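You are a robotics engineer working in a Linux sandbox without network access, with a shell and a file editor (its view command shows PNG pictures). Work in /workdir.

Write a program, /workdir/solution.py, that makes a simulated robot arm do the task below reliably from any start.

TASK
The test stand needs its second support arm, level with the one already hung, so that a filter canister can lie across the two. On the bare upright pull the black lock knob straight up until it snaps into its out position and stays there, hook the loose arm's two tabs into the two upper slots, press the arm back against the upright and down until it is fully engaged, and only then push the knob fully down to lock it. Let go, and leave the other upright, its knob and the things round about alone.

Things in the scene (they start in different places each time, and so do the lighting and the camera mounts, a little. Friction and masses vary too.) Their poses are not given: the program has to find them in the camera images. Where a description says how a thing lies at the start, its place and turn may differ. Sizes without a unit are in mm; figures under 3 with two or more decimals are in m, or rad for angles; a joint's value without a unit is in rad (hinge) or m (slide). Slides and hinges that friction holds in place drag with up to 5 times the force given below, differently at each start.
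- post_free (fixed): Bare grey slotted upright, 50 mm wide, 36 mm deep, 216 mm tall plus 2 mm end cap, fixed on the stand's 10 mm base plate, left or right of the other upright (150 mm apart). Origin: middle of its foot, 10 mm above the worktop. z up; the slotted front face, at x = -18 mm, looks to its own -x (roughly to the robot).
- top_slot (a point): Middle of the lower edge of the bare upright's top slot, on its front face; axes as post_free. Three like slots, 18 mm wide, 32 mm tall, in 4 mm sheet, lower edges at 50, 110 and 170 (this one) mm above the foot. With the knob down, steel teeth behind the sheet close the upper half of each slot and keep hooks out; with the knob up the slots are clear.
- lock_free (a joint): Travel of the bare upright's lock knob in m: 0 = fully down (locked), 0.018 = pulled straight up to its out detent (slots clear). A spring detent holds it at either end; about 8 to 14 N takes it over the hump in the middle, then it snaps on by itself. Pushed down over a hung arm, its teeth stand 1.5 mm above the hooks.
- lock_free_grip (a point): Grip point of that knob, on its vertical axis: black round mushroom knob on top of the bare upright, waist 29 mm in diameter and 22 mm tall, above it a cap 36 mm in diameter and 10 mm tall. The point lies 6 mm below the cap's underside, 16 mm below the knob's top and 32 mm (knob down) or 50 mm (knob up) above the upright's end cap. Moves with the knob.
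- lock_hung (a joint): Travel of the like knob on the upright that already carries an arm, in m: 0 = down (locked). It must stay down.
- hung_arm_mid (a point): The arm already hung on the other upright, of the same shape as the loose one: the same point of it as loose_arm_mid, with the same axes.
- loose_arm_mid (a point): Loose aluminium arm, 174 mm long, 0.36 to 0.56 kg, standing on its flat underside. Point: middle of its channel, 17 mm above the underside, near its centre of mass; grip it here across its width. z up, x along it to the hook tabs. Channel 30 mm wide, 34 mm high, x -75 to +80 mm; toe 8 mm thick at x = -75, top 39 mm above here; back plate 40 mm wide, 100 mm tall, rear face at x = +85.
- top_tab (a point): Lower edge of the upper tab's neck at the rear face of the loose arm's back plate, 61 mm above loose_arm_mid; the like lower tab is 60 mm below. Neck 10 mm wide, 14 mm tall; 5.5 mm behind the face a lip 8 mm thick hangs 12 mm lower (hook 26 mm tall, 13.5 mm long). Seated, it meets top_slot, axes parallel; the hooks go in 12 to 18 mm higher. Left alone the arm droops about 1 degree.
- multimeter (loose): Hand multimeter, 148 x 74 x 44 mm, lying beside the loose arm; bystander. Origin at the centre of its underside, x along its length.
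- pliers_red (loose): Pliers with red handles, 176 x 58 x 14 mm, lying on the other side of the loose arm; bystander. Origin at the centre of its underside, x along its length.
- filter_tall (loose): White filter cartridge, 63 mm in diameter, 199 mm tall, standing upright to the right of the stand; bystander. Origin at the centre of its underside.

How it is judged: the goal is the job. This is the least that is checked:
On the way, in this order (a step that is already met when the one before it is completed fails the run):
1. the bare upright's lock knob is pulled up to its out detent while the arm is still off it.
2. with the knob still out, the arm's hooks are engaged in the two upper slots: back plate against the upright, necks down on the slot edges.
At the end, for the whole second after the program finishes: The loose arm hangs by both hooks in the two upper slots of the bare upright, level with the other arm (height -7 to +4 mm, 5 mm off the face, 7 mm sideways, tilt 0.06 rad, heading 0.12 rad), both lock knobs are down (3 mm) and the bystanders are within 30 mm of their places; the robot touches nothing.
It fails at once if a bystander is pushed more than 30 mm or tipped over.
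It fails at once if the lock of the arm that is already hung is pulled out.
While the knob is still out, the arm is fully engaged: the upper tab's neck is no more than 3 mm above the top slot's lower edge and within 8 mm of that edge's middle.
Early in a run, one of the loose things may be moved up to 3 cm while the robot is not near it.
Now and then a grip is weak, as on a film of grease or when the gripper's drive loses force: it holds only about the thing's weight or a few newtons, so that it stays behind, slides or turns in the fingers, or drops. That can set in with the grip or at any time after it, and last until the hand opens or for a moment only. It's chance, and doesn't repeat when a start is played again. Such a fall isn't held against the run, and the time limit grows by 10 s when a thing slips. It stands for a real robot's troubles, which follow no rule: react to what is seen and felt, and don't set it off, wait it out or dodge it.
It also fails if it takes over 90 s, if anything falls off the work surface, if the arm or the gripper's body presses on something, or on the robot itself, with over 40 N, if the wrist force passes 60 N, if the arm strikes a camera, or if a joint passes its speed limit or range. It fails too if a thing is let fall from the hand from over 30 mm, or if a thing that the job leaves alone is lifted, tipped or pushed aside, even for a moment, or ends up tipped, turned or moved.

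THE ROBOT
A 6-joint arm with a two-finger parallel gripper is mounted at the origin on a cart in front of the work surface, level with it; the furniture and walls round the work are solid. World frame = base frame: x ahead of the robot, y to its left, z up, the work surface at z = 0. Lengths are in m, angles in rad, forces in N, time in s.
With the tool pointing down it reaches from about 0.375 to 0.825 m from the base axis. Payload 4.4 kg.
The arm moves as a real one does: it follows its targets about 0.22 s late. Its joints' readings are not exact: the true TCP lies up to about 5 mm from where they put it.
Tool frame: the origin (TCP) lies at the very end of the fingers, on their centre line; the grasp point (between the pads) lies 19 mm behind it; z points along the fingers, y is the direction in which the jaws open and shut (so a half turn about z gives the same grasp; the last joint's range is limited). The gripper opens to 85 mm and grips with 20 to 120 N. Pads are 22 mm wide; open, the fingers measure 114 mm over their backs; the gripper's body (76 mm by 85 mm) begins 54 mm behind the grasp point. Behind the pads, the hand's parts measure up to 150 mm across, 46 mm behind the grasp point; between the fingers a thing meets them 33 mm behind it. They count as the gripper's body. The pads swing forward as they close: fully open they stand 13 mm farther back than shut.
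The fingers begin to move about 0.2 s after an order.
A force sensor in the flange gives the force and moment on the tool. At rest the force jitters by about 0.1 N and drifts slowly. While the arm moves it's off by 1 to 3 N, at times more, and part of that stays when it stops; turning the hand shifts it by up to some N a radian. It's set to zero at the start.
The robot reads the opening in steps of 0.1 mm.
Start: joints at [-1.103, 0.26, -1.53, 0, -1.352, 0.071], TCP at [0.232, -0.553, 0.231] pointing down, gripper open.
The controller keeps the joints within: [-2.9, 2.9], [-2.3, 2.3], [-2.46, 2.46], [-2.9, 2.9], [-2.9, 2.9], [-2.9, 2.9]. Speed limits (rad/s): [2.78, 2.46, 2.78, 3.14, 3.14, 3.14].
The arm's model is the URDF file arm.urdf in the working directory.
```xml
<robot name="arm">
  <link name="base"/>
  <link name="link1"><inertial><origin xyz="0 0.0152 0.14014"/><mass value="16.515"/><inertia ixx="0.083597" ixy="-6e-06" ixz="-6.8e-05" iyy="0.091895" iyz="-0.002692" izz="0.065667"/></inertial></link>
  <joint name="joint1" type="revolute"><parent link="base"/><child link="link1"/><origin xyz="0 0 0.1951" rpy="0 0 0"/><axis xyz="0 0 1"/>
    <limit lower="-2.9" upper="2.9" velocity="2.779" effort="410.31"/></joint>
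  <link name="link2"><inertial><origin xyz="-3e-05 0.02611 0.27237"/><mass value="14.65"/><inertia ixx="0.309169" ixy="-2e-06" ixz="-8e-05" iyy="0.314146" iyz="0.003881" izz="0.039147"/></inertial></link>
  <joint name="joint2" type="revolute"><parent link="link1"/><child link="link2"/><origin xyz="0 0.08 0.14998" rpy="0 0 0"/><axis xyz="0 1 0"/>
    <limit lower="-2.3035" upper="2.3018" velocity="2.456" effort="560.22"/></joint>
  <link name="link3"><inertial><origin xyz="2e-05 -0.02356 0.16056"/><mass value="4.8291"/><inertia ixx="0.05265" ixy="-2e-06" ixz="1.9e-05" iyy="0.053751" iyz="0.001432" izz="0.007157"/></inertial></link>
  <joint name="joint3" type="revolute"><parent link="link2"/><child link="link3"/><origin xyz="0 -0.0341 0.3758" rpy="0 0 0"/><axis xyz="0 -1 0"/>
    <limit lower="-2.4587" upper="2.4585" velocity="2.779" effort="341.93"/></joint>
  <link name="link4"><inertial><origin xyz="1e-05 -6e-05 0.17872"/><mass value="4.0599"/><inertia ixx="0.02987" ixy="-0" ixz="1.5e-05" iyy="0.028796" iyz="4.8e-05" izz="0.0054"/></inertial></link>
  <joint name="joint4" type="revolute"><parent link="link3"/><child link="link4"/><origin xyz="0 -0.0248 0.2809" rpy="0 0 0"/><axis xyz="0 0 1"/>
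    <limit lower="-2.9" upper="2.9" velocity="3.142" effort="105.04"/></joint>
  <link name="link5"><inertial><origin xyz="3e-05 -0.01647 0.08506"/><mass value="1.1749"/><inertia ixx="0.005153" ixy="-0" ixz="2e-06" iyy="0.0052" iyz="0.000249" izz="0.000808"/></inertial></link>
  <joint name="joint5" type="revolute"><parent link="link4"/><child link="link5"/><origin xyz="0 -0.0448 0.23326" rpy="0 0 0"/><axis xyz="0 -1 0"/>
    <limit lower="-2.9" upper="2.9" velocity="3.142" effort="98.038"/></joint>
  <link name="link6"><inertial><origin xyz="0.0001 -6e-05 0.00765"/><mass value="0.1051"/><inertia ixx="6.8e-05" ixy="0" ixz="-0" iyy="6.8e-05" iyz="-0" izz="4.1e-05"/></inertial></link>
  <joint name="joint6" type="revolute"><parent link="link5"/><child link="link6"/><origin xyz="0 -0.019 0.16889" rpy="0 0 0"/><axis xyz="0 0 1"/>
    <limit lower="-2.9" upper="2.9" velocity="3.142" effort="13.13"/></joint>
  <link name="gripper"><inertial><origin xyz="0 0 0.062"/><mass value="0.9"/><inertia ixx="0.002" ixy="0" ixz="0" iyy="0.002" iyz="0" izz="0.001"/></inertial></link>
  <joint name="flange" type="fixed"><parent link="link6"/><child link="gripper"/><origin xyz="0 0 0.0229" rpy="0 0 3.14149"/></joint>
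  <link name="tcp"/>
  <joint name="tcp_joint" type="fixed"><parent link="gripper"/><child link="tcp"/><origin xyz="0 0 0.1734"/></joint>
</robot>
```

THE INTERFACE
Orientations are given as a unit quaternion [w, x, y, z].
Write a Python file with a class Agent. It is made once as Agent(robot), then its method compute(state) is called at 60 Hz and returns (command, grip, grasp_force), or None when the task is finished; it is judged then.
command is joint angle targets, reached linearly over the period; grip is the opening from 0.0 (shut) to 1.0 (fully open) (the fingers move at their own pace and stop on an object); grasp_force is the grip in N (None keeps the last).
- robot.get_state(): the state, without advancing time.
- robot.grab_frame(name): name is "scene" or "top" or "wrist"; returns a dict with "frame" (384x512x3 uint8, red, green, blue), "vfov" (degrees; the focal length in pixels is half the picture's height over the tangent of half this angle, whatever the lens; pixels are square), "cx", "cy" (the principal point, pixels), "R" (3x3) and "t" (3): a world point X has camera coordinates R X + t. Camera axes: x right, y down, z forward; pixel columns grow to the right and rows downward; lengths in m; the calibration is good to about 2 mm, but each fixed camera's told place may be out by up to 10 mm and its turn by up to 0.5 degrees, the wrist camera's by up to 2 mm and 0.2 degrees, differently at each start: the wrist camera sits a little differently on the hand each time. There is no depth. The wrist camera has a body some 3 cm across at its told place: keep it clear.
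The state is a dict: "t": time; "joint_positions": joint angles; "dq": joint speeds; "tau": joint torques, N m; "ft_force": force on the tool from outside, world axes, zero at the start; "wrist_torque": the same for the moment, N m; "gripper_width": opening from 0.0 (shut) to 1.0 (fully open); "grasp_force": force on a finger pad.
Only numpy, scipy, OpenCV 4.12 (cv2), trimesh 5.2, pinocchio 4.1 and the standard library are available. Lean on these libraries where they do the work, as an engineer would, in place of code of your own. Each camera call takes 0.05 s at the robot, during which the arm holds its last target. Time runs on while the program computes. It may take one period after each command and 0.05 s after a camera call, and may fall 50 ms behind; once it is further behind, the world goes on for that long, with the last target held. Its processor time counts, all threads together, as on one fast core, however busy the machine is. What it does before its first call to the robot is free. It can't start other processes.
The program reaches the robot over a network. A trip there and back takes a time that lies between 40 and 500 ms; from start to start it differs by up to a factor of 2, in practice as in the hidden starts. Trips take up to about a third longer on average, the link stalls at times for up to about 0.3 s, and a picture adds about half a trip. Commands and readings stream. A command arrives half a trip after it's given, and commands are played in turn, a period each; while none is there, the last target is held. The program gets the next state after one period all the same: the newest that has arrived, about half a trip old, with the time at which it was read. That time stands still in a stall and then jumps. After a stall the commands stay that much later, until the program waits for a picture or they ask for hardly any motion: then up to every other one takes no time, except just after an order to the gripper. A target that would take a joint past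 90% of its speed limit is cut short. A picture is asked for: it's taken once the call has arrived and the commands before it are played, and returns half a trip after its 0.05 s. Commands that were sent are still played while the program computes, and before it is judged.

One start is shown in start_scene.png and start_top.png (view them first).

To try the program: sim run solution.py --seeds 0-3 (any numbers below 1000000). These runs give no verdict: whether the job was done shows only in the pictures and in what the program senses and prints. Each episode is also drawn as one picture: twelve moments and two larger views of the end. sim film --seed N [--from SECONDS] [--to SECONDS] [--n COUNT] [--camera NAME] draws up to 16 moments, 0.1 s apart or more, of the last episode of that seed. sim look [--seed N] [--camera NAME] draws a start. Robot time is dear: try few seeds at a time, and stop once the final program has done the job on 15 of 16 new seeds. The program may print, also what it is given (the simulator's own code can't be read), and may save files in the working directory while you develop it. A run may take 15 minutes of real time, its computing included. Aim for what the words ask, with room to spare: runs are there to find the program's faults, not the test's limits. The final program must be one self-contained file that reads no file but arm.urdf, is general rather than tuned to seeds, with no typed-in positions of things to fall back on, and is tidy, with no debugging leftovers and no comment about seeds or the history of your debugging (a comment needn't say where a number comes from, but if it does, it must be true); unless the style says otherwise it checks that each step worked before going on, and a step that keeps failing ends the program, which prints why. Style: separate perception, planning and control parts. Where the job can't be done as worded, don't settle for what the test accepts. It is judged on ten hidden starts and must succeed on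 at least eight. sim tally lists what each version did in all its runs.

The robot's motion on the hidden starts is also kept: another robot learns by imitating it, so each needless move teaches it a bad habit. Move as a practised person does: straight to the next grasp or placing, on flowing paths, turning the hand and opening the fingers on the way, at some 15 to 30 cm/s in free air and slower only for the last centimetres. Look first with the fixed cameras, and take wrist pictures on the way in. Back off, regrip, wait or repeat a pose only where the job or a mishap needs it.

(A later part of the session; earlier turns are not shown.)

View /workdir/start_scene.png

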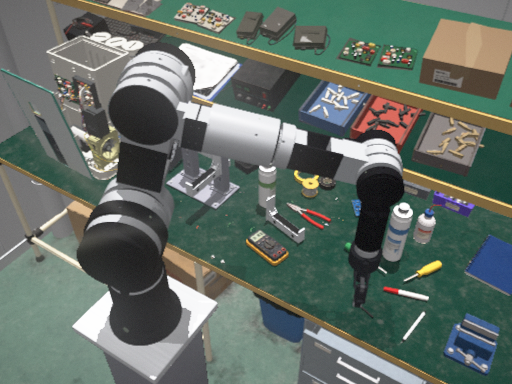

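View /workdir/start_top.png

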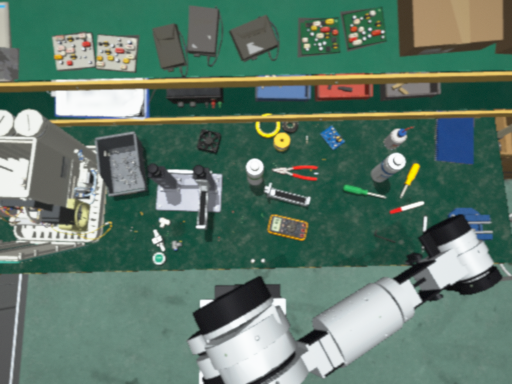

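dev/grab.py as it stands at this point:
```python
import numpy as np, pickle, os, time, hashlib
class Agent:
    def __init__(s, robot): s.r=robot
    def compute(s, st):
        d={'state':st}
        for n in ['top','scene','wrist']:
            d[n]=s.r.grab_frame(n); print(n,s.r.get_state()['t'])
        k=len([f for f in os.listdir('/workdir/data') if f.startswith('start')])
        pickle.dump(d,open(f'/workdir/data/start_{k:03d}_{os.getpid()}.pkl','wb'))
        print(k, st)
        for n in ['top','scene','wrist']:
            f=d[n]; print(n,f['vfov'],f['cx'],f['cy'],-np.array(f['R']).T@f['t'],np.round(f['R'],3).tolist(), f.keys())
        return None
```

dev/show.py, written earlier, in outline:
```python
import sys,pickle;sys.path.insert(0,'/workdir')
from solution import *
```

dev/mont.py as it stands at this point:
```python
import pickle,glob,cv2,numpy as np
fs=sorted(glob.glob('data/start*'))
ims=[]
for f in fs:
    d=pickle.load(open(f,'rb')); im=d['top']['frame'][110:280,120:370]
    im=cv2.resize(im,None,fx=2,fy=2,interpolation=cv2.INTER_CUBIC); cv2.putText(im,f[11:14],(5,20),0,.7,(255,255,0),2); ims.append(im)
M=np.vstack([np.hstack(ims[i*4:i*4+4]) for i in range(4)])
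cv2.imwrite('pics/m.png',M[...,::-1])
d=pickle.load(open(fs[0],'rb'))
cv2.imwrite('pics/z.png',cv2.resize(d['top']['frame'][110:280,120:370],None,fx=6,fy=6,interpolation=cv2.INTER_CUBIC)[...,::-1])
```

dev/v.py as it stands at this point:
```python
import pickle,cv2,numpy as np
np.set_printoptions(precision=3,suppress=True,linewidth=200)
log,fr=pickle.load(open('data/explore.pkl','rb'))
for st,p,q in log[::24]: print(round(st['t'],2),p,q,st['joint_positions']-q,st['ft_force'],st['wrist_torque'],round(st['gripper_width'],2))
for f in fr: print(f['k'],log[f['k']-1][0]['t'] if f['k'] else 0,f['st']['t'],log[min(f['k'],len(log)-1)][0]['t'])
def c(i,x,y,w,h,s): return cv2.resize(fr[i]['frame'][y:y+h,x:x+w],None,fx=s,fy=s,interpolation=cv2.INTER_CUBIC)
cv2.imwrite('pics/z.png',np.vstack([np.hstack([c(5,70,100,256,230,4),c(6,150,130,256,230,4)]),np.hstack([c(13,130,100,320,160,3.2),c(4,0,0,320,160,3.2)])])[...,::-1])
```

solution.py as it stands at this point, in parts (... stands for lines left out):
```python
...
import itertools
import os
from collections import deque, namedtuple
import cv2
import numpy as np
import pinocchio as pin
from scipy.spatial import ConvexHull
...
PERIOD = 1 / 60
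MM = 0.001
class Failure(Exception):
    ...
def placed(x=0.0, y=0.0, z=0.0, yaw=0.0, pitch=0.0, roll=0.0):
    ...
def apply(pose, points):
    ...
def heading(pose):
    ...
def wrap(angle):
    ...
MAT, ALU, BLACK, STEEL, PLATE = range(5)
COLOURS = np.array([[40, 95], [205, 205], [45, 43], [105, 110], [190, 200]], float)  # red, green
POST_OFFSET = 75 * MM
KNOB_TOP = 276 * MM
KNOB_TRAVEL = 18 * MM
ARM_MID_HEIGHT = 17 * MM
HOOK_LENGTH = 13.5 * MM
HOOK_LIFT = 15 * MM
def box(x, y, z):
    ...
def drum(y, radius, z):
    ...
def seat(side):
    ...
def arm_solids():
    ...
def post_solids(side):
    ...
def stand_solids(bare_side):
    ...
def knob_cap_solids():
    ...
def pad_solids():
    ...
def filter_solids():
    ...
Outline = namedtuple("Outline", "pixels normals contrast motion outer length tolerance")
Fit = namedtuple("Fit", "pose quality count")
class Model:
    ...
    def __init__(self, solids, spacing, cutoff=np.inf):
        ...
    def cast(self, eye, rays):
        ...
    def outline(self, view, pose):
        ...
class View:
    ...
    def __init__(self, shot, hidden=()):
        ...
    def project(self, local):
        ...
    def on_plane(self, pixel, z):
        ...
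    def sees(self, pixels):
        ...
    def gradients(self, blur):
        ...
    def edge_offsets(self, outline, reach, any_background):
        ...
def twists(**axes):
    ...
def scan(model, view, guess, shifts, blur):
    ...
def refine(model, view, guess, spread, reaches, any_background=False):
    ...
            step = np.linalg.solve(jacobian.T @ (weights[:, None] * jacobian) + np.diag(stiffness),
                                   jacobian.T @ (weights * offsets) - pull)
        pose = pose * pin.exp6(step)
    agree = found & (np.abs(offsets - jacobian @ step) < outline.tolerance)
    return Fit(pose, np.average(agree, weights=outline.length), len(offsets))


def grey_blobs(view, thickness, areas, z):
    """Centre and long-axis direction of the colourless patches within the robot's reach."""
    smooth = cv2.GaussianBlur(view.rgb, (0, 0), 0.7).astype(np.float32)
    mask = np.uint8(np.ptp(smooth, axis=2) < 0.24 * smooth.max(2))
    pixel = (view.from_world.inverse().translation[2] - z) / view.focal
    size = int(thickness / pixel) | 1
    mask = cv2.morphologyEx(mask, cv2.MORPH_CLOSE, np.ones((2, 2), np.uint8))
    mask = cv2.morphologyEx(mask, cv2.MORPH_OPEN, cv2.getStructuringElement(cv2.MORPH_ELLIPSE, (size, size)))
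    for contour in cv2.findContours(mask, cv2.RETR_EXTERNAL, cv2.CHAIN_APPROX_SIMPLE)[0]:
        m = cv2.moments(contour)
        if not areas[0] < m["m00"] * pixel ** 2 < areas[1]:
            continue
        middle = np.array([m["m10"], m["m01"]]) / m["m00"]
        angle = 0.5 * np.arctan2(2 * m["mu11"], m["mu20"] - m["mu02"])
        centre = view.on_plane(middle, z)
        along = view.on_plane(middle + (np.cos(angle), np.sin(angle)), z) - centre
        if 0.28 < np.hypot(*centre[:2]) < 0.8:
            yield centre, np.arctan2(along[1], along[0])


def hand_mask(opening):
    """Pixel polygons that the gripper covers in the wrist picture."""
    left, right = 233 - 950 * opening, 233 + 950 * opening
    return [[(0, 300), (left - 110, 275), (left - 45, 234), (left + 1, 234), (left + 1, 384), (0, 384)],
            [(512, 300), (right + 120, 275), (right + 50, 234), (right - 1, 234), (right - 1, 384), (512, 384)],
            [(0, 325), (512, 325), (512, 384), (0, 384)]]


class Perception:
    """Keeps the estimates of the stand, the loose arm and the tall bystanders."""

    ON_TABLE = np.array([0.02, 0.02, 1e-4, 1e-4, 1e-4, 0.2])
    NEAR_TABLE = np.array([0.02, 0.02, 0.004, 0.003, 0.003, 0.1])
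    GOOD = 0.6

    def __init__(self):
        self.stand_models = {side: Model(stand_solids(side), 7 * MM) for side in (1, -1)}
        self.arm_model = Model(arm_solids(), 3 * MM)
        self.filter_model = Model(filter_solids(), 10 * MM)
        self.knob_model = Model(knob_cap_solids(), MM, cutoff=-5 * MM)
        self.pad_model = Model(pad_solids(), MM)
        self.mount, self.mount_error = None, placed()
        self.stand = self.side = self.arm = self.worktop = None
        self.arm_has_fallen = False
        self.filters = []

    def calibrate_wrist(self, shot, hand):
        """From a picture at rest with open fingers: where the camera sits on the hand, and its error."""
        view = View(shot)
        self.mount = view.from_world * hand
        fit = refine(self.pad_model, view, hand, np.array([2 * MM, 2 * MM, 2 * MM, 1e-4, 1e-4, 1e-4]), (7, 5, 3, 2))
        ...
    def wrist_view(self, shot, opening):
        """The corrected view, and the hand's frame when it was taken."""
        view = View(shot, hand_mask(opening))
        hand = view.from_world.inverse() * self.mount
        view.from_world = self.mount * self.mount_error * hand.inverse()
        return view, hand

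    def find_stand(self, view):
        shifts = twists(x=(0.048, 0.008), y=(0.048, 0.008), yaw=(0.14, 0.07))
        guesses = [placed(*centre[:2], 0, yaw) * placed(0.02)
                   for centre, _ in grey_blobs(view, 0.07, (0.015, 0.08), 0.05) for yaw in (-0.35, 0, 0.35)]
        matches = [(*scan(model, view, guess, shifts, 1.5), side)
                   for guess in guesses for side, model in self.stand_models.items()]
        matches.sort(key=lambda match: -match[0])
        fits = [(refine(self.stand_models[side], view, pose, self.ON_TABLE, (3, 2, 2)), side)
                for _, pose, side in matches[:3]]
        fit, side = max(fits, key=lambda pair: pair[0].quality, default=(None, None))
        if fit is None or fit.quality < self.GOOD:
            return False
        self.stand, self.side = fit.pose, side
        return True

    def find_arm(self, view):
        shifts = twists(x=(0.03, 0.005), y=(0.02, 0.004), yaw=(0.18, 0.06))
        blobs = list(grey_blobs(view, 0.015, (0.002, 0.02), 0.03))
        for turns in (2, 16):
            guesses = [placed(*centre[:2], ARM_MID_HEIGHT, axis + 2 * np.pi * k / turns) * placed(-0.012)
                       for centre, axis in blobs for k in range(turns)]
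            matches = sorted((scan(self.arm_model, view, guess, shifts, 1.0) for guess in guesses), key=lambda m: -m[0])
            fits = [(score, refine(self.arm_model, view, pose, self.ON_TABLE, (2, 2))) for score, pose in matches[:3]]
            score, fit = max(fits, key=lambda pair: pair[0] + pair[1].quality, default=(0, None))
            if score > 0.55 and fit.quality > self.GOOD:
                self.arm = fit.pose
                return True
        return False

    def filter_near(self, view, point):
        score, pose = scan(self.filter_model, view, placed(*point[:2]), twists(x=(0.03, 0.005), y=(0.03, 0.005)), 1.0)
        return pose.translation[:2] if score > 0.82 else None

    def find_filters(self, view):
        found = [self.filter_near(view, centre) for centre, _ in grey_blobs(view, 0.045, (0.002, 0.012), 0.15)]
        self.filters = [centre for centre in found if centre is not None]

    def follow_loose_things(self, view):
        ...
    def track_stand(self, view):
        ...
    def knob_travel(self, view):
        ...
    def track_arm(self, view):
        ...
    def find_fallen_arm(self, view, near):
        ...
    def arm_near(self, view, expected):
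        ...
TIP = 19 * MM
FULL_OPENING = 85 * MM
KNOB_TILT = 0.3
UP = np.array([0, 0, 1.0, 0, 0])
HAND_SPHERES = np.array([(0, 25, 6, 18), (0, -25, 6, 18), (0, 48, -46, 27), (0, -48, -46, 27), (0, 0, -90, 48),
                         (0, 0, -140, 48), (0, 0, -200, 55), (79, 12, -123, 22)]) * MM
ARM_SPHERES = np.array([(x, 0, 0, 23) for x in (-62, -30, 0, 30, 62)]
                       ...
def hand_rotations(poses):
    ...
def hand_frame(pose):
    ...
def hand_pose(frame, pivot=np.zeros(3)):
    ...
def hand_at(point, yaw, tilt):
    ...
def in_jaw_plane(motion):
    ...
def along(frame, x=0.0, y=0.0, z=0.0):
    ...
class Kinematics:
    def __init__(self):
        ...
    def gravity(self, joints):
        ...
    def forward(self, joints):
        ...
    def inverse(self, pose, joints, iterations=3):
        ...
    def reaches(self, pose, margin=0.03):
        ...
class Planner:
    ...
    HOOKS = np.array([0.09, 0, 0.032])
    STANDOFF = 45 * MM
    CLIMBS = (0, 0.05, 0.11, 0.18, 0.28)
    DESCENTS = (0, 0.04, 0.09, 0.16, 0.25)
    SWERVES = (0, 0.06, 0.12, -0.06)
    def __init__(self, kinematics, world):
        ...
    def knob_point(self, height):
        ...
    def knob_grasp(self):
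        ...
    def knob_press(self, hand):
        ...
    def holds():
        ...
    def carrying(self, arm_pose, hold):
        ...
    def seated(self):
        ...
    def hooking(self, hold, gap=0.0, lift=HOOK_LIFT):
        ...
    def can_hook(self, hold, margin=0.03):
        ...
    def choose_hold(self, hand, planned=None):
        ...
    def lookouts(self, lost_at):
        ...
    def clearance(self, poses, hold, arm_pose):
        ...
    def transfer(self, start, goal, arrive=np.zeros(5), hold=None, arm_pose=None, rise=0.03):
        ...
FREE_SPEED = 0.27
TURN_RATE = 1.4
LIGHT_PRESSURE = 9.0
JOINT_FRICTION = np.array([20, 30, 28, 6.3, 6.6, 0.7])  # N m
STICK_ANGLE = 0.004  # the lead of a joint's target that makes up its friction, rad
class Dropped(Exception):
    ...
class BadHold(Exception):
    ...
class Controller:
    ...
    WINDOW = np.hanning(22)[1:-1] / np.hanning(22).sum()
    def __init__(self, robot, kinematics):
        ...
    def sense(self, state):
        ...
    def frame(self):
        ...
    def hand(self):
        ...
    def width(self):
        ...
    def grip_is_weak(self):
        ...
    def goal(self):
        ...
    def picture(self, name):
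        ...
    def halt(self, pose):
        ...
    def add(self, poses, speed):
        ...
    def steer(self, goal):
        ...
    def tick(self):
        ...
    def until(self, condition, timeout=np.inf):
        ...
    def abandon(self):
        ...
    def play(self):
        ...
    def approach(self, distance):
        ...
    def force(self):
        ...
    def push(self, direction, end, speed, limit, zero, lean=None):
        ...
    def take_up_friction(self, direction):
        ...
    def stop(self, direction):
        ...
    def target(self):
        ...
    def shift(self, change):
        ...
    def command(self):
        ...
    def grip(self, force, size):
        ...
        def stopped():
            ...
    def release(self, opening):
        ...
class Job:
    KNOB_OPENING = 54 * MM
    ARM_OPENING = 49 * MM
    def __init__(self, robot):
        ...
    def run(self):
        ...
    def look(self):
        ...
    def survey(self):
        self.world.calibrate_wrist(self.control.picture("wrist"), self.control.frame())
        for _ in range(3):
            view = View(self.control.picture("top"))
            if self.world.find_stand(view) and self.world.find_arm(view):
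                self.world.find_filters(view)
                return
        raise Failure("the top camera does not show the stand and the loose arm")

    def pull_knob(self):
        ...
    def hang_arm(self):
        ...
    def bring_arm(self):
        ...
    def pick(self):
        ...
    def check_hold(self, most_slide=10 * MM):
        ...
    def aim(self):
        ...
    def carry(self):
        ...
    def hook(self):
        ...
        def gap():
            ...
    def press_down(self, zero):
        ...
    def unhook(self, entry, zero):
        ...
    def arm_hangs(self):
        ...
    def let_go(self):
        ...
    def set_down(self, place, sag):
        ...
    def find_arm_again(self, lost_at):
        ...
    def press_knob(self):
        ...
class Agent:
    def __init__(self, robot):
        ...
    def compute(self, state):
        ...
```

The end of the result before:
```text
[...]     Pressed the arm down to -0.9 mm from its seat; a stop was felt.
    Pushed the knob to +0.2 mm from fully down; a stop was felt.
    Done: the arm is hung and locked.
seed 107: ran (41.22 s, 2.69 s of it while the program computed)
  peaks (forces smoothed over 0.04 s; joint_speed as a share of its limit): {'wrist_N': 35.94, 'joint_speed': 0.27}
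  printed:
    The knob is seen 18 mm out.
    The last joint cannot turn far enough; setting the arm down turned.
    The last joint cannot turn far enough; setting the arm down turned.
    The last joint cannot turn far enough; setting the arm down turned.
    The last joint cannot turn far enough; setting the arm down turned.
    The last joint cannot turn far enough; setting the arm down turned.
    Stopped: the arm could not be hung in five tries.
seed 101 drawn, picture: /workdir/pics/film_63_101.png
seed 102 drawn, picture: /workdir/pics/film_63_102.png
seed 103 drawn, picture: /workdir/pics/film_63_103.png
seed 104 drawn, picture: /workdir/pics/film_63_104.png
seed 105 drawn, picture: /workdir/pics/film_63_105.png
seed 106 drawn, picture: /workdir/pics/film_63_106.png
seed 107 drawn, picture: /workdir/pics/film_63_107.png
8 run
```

```bash
cd /workdir && ls dev; grep -l "start_" dev/*.py | head; cat > dev/grab.py <<'E'
import pickle,hashlib,numpy as np
class Agent:
    def __init__(s,r): s.r=r
    def compute(s,st):
        d={'state':st,'wrist':s.r.grab_frame('wrist'),'top':s.r.grab_frame('top'),'scene':s.r.grab_frame('scene')}
        tag=hashlib.md5(np.round(d['top']['t'],5).tobytes()).hexdigest()[:5];print('tag',tag)
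        pickle.dump(d,open(f'/workdir/data/start_x{tag}.pkl','wb'))
E
sim run dev/grab.py --seeds 100-107,20-51 | grep -E "^seed [0-9]+:|tag" | paste - - | awk '{print $2,$NF}' | tr '\n' ' ' | tee dev/tags.txt
```

View /workdir/pics/film_63_102.png

View /workdir/pics/film_63_101.png

```text
bundle.py
bundle2.py
calib.py
explore.py
fault.py
faults.json
geo.py
geo2.py
grab.py
grip.py
inhand.py
j.py
k2.py
knob.py
lines.py
mont.py
near.py
p1.py
p2.py
pads.py
patch1.py
patch2.py
patch3.py
patch4.py
perc.py
plan.py
press.py
rec.py
show.py
speed.py
sysid.py
sysid2.py
t1.py
toe.py
toe2.py
v.py
v1.py
dev/grab.py
100: 01d6f 101: 4de51 102: 32dd2 103: 60a1d 104: a6caf 105: edbfb 106: cfef4 107: bef0e 20: aaca5 21: 6a5fc 22: 0e334 23: cce13 24: 2b2d1 25: 0a7c7 26: b0201 27: 7d258 28: 9c21d 29: 0bcf7 30: 41115 31: 74eeb 32: 284ca 33: 62580 34: 46835 35: dac9e 36: 22c09 37: 464bf 38: 6aa2d 39: 892f6 40: b45ff 41: 470fb 42: 6082d 43: 407be 44: cc60a 45: a667b 46: fa1c7 47: bf37f 48: 9a887 49: e3fca 50: 30a84 51: 10077
```

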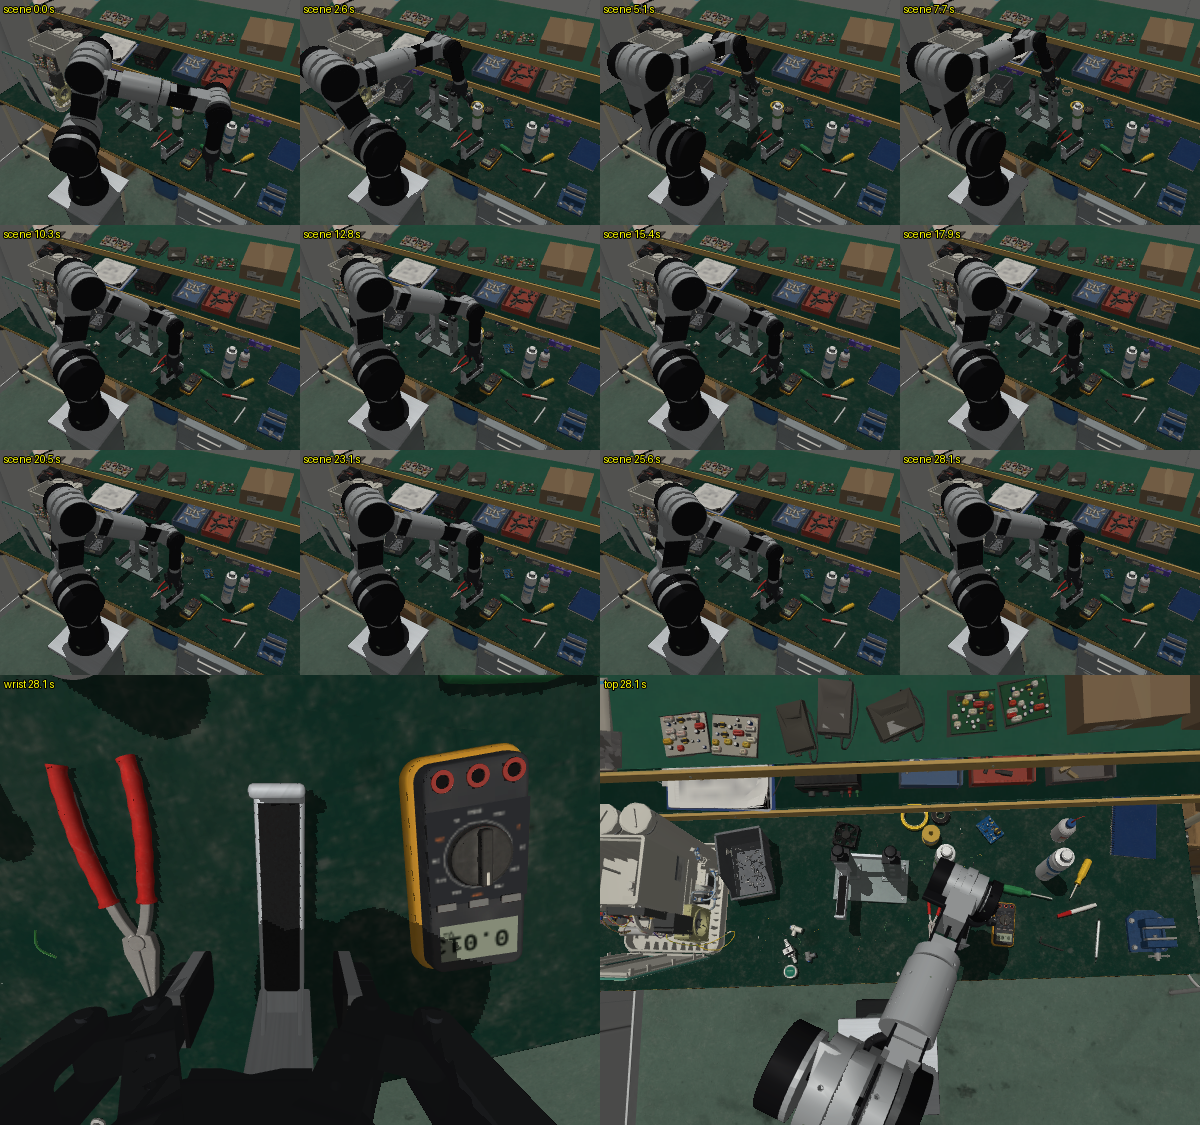

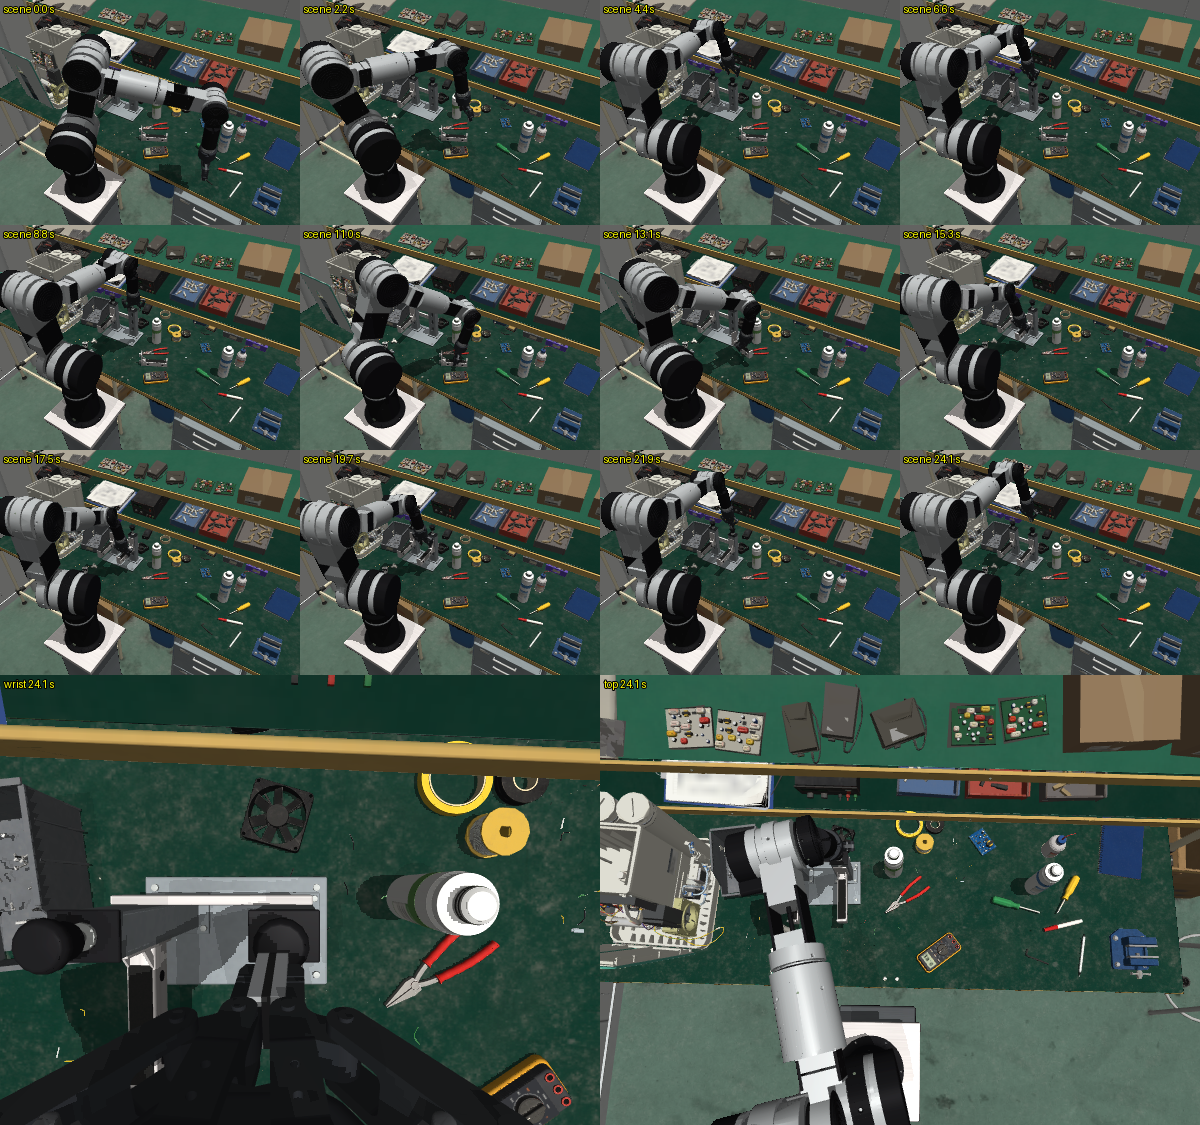

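```bash
cd /workdir && cat > dev/top.py <<'E'
from show import *
import solution as S
import glob
W=Perception();ref=S.refine;log=[]
def r(m,v,*a,**k):
    f=ref(m,v,*a,**k);log.append(f);return f
S.refine=r;ims=[]
for f in sorted(glob.glob('data/start*')):
    v=View(pickle.load(open(f,'rb'))['top']);log.clear();a=W.find_stand(v);qs=[round(x.quality,2) for x in log];log.clear();b=W.find_arm(v);qa=[round(x.quality,2) for x in log];W.find_filters(v)
    print(f[11:17],a,b,*qs,'|',*qa,'| filters',len(W.filters),'%.2f'%heading(W.arm) if b else '')
    im=cv2.resize(v.rgb,None,fx=2,fy=2,interpolation=cv2.INTER_CUBIC)
    for ok,m,p in ((a,W.stand_models.get(W.side),W.stand),(b,W.arm_model,W.arm),*[(1,W.filter_model,placed(*c)) for c in W.filters]):
        if ok:
            for q in m.outline(v,p).pixels[::2]: cv2.circle(im,(int(q[0]*2+1),int(q[1]*2+1)),1,(255,0,255),-1)
    im=im[250:550,270:720].copy();cv2.putText(im,f[11:17],(5,20),0,.6,(255,255,0),2)
    if 'x' in f[11:17]: ims.append(im)
ims+=[0*ims[0]]*(-len(ims)%5)
cv2.imwrite('pics/z.png',np.vstack([np.hstack(ims[i:i+5]) for i in range(0,len(ims),5)])[...,::-1])
E
python dev/top.py
```

View /workdir/pics/z.png

```text
000_10 True True 0.87 0.86 0.66 | 0.98 0.81 0.46 | filters 1 -1.24
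001_10 True True 0.86 0.86 0.64 | 0.85 0.69 0.28 | filters 1 -0.52
002_10 True True 0.76 0.52 0.29 | 0.77 0.58 0.21 | filters 1 -2.58
003_10 True True 0.87 0.86 0.64 | 0.78 0.6 0.43 | filters 2 0.38
004_10 True True 0.86 0.85 0.61 | 0.76 0.55 0.36 | filters 2 -2.40
005_10 True True 0.83 0.61 0.3 | 0.87 0.64 0.51 | filters 1 -1.41
006_10 True True 0.84 0.66 0.59 | 0.84 0.64 0.42 | filters 1 3.02
007_10 True True 0.84 0.84 0.6 | 0.84 0.64 0.35 | filters 1 -0.55
008_10 True True 0.86 0.86 0.63 | 0.79 0.61 0.44 | filters 1 -0.27
009_11 True True 0.88 0.89 0.63 | 0.95 0.68 0.52 | filters 1 -1.57
010_11 True True 0.87 0.86 0.64 | 0.88 0.62 0.23 | filters 1 2.46
011_11 True True 0.85 0.85 0.62 | 0.77 0.6 0.45 | filters 1 0.31
012_11 True True 0.85 0.59 0.6 | 0.94 0.71 0.3 | filters 1 -0.70
013_11 True True 0.92 0.93 0.67 | 0.74 0.6 0.4 | filters 1 0.54
014_11 True True 0.88 0.89 0.63 | 0.82 0.61 0.28 | filters 1 -0.21
015_11 True True 0.82 0.81 0.6 | 0.74 0.55 0.24 | filters 1 3.04
x01d6f False True | 0.82 0.6 0.3 | filters 1 -0.39
x0a7c7 True True 0.9 0.9 0.68 | 0.87 0.63 0.29 | filters 1 -1.80
x0bcf7 True True 0.84 0.62 0.22 | 0.94 0.64 0.42 | filters 1 -0.67
x0e334 True True 0.82 0.61 0.84 | 0.9 0.63 0.3 | filters 1 -0.62
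x10077 True True 0.84 0.84 0.64 | 0.79 0.58 0.44 | filters 3 -2.44
x22c09 True True 0.81 0.81 0.6 | 0.82 0.68 0.44 | filters 1 -1.86
x284ca True True 0.85 0.62 0.85 | 0.87 0.79 0.28 | filters 2 2.31
x2b2d1 True True 0.82 0.62 0.31 | 0.89 0.71 0.44 | filters 2 2.00
x30a84 True True 0.89 0.36 0.62 | 0.89 0.72 0.39 | filters 1 1.78
x32dd2 True True 0.82 0.81 0.54 | 0.8 0.61 0.28 | filters 1 2.85
x407be True True 0.91 0.65 0.35 | 0.86 0.67 0.43 | filters 2 1.08
x41115 True True 0.93 0.66 0.4 | 0.72 0.58 0.28 | filters 1 2.83
x464bf True True 0.86 0.64 0.27 | 0.93 0.69 0.3 | filters 1 -1.74
x46835 True True 0.86 0.62 0.54 | 0.97 0.65 0.26 | filters 1 -1.06
x470fb True True 0.78 0.78 0.55 | 0.88 0.65 0.27 | filters 0 -1.49
x4de51 True True 0.81 0.29 0.59 | 0.85 0.68 0.25 | filters 1 2.03
x6082d True True 0.78 0.78 0.55 | 0.85 0.69 0.26 | filters 2 2.09
x60a1d True True 0.81 0.77 0.59 | 0.8 0.61 0.44 | filters 1 1.41
x62580 True True 0.85 0.86 0.64 | 0.83 0.61 0.26 | filters 1 0.03
x6a5fc True True 0.82 0.82 0.57 | 0.79 0.59 0.42 | filters 1 -2.06
x6aa2d True True 0.82 0.81 0.55 | 0.94 0.69 0.26 | filters 1 2.34
x74eeb True True 0.79 0.56 0.25 | 0.77 0.6 0.29 | filters 1 -1.70
x7d258 True True 0.86 0.84 0.64 | 0.94 0.66 0.49 | filters 1 2.18
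x892f6 True True 0.85 0.79 0.61 | 0.78 0.56 0.25 | filters 1 2.75
x9a887 True True 0.87 0.64 0.65 | 0.89 0.66 0.51 | filters 1 -1.69
x9c21d True True 0.78 0.78 0.56 | 0.81 0.62 0.27 | filters 1 0.37
xa667b True True 0.91 0.92 0.68 | 0.85 0.58 0.3 | filters 1 0.13
xa6caf True True 0.91 0.92 0.67 | 0.82 0.59 0.23 | filters 1 0.02
xaaca5 True True 0.77 0.52 0.25 | 0.89 0.7 0.35 | filters 1 1.77
xb0201 True True 0.84 0.63 0.85 | 0.82 0.59 0.43 | filters 1 0.11
xb45ff True True 0.81 0.82 0.55 | 0.95 0.69 0.25 | filters 1 -1.16
xbef0e True True 0.88 0.88 0.63 | 0.85 0.65 0.26 | filters 1 2.57
xbf37f True True 0.83 0.82 0.59 | 0.76 0.54 0.47 | filters 1 0.63
xcc60a True True 0.9 0.89 0.65 | 0.98 0.72 0.54 | filters 1 -1.22
xcce13 True True 0.81 0.82 0.6 | 0.89 0.67 0.32 | filters 1 -1.48
xcfef4 True True 0.89 0.65 0.36 | 0.83 0.59 0.26 | filters 1 0.63
xdac9e True True 0.9 0.9 0.66 | 0.82 0.58 0.3 | filters 1 -1.88
xe3fca True True 0.87 0.62 0.37 | 0.76 0.6 0.4 | filters 1 0.50
xedbfb True True 0.75 0.55 0.25 | 0.8 0.6 0.28 | filters 1 -0.32
xfa1c7 True True 0.83 0.4 0.56 | 0.94 0.63 0.26 | filters 1 2.58
```

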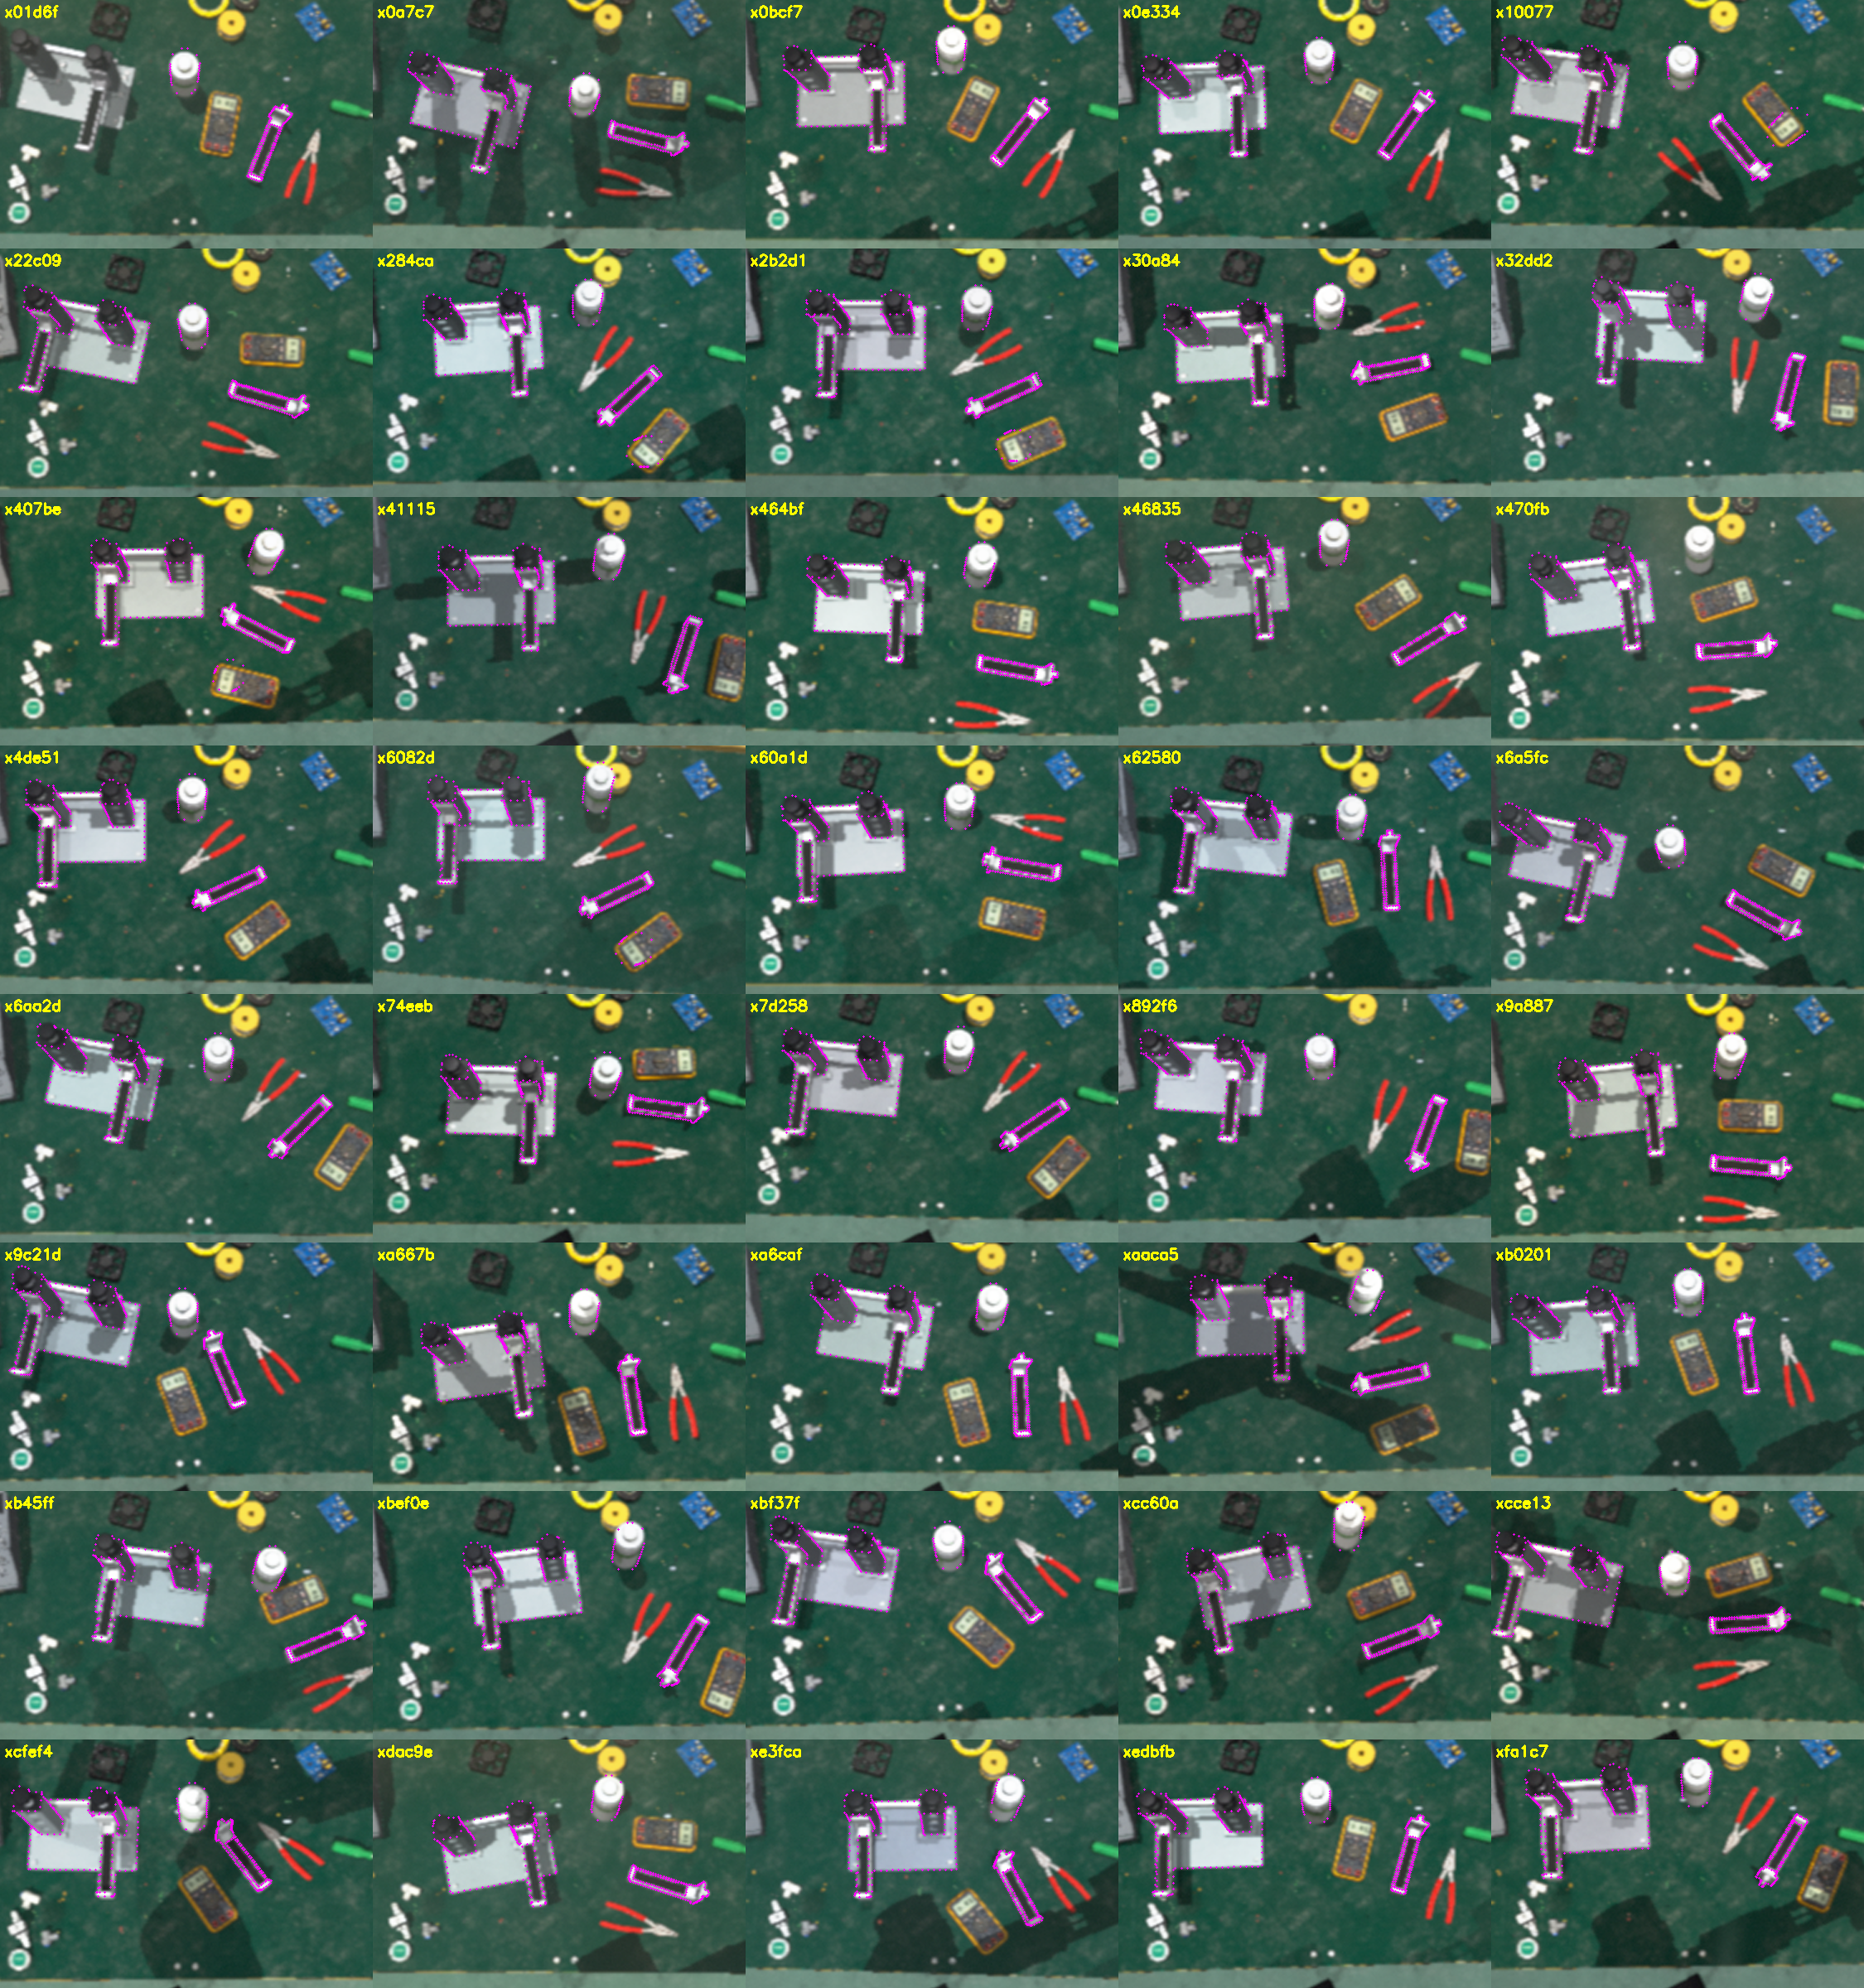

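```bash
cd /workdir && cat > dev/patch5.py <<'E'
s=open('solution.py').read()
def rep(a,b):
    global s
    assert s.count(a)==1,(s.count(a),a)
    s=s.replace(a,b)
rep("def grey_blobs(view, thickness, areas, z):","def grey_blobs(view, saturation, thickness, areas, z):")
rep("< 0.24 * smooth.max(2)","< saturation * smooth.max(2)")
rep("    GOOD = 0.6\n","    GOOD = 0.6\n    SATURATIONS = (0.24, 0.16, 0.1)  # glare pales the green mat, so stricter limits for grey are tried too\n")
rep("    def find_stand(self, view):","""    def find_things(self, view):
        \"\"\"Find the stand, the loose arm and the filter in a picture from above.\"\"\"
        self.find_filters(view)
        return all(any(find(view, limit) for limit in self.SATURATIONS) for find in (self.find_stand, self.find_arm))

    def find_stand(self, view, saturation):""")
rep("""        guesses = [placed(*centre[:2], 0, yaw) * placed(0.02)
                   for centre, _ in grey_blobs(view, 0.07, (0.015, 0.08), 0.05) for yaw in (-0.35, 0, 0.35)]
""","""        guesses = [placed(*centre[:2], 0, yaw) * placed(0.02)
                   for centre, _ in grey_blobs(view, saturation, 0.07, (0.015, 0.08), 0.05) for yaw in (-0.35, 0, 0.35)]
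""")
rep("fit is None or fit.quality < self.GOOD","fit is None or fit.quality < 0.69")
rep("    def find_arm(self, view):","    def find_arm(self, view, saturation):")
rep("grey_blobs(view, 0.015,","grey_blobs(view, saturation, 0.015,")
rep("""        return pose.translation[:2] if score > 0.82 else None
""","""        top = view.project(apply(view.from_world * pose, box((-12, 12), (-12, 12), (183,))))
        is_white = view.sees(top).all() and view.rgb[np.int32(top[:, 1]), np.int32(top[:, 0])].min(1).mean() > 100
        print('F',round(score,2),view.rgb[np.int32(top[:, 1]), np.int32(top[:, 0])].min(1),end=' ')
        return pose.translation[:2] if score > 0.8 and is_white else None
""")
rep("""        found = [self.filter_near(view, centre) for centre, _ in grey_blobs(view, 0.045, (0.002, 0.012), 0.15)]
        self.filters = [centre for centre in found if centre is not None]
""","""        self.filters = []
        for saturation in self.SATURATIONS:
            for centre, _ in grey_blobs(view, saturation, 0.045, (0.002, 0.012), 0.15):
                if all(np.linalg.norm(centre[:2] - known) > 0.05 for known in self.filters):
                    found = self.filter_near(view, centre)
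                    self.filters += [] if found is None else [found]
""")
rep("""            view = View(self.control.picture("top"))
            if self.world.find_stand(view) and self.world.find_arm(view):
                self.world.find_filters(view)
                return
""","""            if self.world.find_things(View(self.control.picture("top"))):
                return
""")
open('solution.py','w').write(s)
s=open('dev/top.py').read()
rep("log.clear();a=W.find_stand(v);qs=[round(x.quality,2) for x in log];log.clear();b=W.find_arm(v);qa=[round(x.quality,2) for x in log];W.find_filters(v)","log.clear();a=b=W.find_things(v);qs=[len(log)];qa=[]")
open('dev/top.py','w').write(s)
E
python dev/patch5.py; python dev/top.py
```

```text
F 0.56 [169 125 100 179] F 1.0 [228 250 249 253] 000_10 True True 6 | | filters 1 -1.24
F 0.61 [88 88 90 45] F 0.99 [225 253 243 252] 001_10 True True 6 | | filters 1 -0.52
F 0.73 [ 52 185 173 173] F 0.98 [244 239 251 250] F 0.74 [ 65 171 137 173] F 0.31 [221 134 243 144] 002_10 True True 6 | | filters 1 -2.58
F 0.64 [101  94 145 115] F 0.96 [179 248 253 241] F 0.99 [226 189 249 243] F 0.26 [ 48  97 116 106] 003_10 True True 6 | | filters 2 0.38
F 0.93 [194 223 249 247] F 0.72 [ 82 187  34 109] F 0.91 [248 247 247 153] F 0.35 [ 89 104 204  64] 004_10 True True 6 | | filters 2 -2.40
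F 0.49 [149 154  74 171] F 0.9 [222 181 247 243] 005_10 True True 6 | | filters 1 -1.41
F 0.72 [194 195 113 117] F 0.96 [231 227 244 220] F 0.74 [106 209  77 124] F 0.29 [116 135 200  83] F 0.58 [207 205 207 206] 006_10 True True 6 | | filters 1 3.02
F 0.67 [182 140 172 175] F 0.98 [233 204 246 250] F 0.03 [ 86 101  87  98] F 0.69 [168 199  63 152] F 0.03 [ 99 100 100 101] 007_10 True True 6 | | filters 1 -0.55
F 0.59 [174 111 134 111] F 0.97 [233 231 243 222] F 0.05 [90 89 89 88] F 0.81 [222 225 232 226] 008_10 True True 6 | | filters 2 -0.27
F 0.45 [102 174  46  65] F 0.99 [226 237 247 243] F 0.08 [57 62 60 59] F 0.4 [152  95 151 102] F 0.23 [ 63 105 132 120] 009_11 True True 6 | | filters 1 -1.57
F 0.52 [ 86 104  97  81] F 0.99 [179 254 252 255] F 0.77 [132  91 254 181] F 0.51 [ 86 104  97  76] F 0.67 [109 117  78 162] 010_11 True True 6 | | filters 1 2.46
F 0.68 [124 195 155 132] F 0.97 [180 194 245 245] F 0.34 [171 150 229 154] 011_11 True True 6 | | filters 1 0.31
F 0.71 [133 137  73 187] F 0.92 [217 197 251 245] F 0.7 [133 137  98 189] 012_11 True True 6 | | filters 1 -0.70
F 0.67 [154 153 161  47] F 0.99 [232 219 247 235] F 0.48 [ 42  53 123 164] 013_11 True True 6 | | filters 1 0.54
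F 0.6 [133  89 170  90] F 0.98 [221 193 250 247] F 0.61 [133  89 170  90] 014_11 True True 6 | | filters 1 -0.21
F 0.63 [ 75 101  94  71] F 0.93 [225 185 243 234] F 0.07 [75 45 45 65] F 0.66 [ 62 212  64 117] 015_11 True True 6 | | filters 1 3.04
F 0.63 [160 100 127  84] F 0.96 [214 216 250 242] F 0.1 [48 65 52 69] F 0.04 [127 104 102 104] F 0.06 [104 142 110 105] F 0.42 [108 120 136 129] x01d6f True True 6 | | filters 1 -0.39
F 0.45 [ 98 168  53  63] F 0.99 [174 184 247 253] F 0.03 [44 53 51 42] F 0.07 [105 108 105 108] F 0.42 [157 116 104 101] F 0.06 [109 107 106 110] x0a7c7 True True 6 | | filters 1 -1.80
F 0.54 [136 107 129 160] F 0.99 [209 243 253 248] F 0.31 [ 45 103 110 114] F 0.3 [145 117 167  74] x0bcf7 True True 6 | | filters 1 -0.67
F 0.7 [144 193  64 101] F 0.98 [218 218 240 248] x0e334 True True 6 | | filters 1 -0.62
F 0.84 [ 77 190  37 102] F 0.99 [244 222 244 241] F 0.97 [243 240 250 248] F 0.05 [104 129 100  94] F 0.06 [92 94 97 93] x10077 True True 6 | | filters 3 -2.44
F 0.04 [94 89 92 97] F 0.43 [96 97 99 97] F 0.42 [119 153 133 155] F 0.97 [186 201 240 246] F 0.86 [228 225 233 232] F 0.25 [39 87 82 91] F 0.43 [191  90 189  91] x22c09 True True 6 | | filters 2 -1.86
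F 0.82 [215 205 103 175] F 0.92 [236 223 247 240] F 0.37 [109  93 129  69] x284ca True True 6 | | filters 2 2.31
F 0.83 [120 183 121  95] F 0.91 [204 178 245 243] F 0.29 [ 74 139 103  89] x2b2d1 True True 6 | | filters 2 2.00
F 0.77 [112 136  83  50] F 0.99 [170 253 251 254] F 0.2 [48 53 54 56] x30a84 True True 6 | | filters 1 1.78
F 0.59 [158 168 103 105] F 0.99 [225 233 251 253] F 0.53 [177 156 116 132] F 0.32 [110 118 232  97] x32dd2 True True 6 | | filters 1 2.85
Traceback (most recent call last):
  File "/workdir/dev/top.py", line 9, in <module>
    v=View(pickle.load(open(f,'rb'))['top']);log.clear();a=b=W.find_things(v);qs=[len(log)];qa=[]
                                                             ~~~~~~~~~~~~~^^^
  File "/workdir/solution.py", line 349, in find_things
    self.find_filters(view)
    ~~~~~~~~~~~~~~~~~^^^^^^
  File "/workdir/solution.py", line 393, in find_filters
    found = self.filter_near(view, centre)
  File "/workdir/solution.py", line 385, in filter_near
    print('F',round(score,2),view.rgb[np.int32(top[:, 1]), np.int32(top[:, 0])].min(1),end=' ')
                             ~~~~~~~~^^^^^^^^^^^^^^^^^^^^^^^^^^^^^^^^^^^^^^^^^^
IndexError: index 386 is out of bounds for axis 0 with size 384
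```

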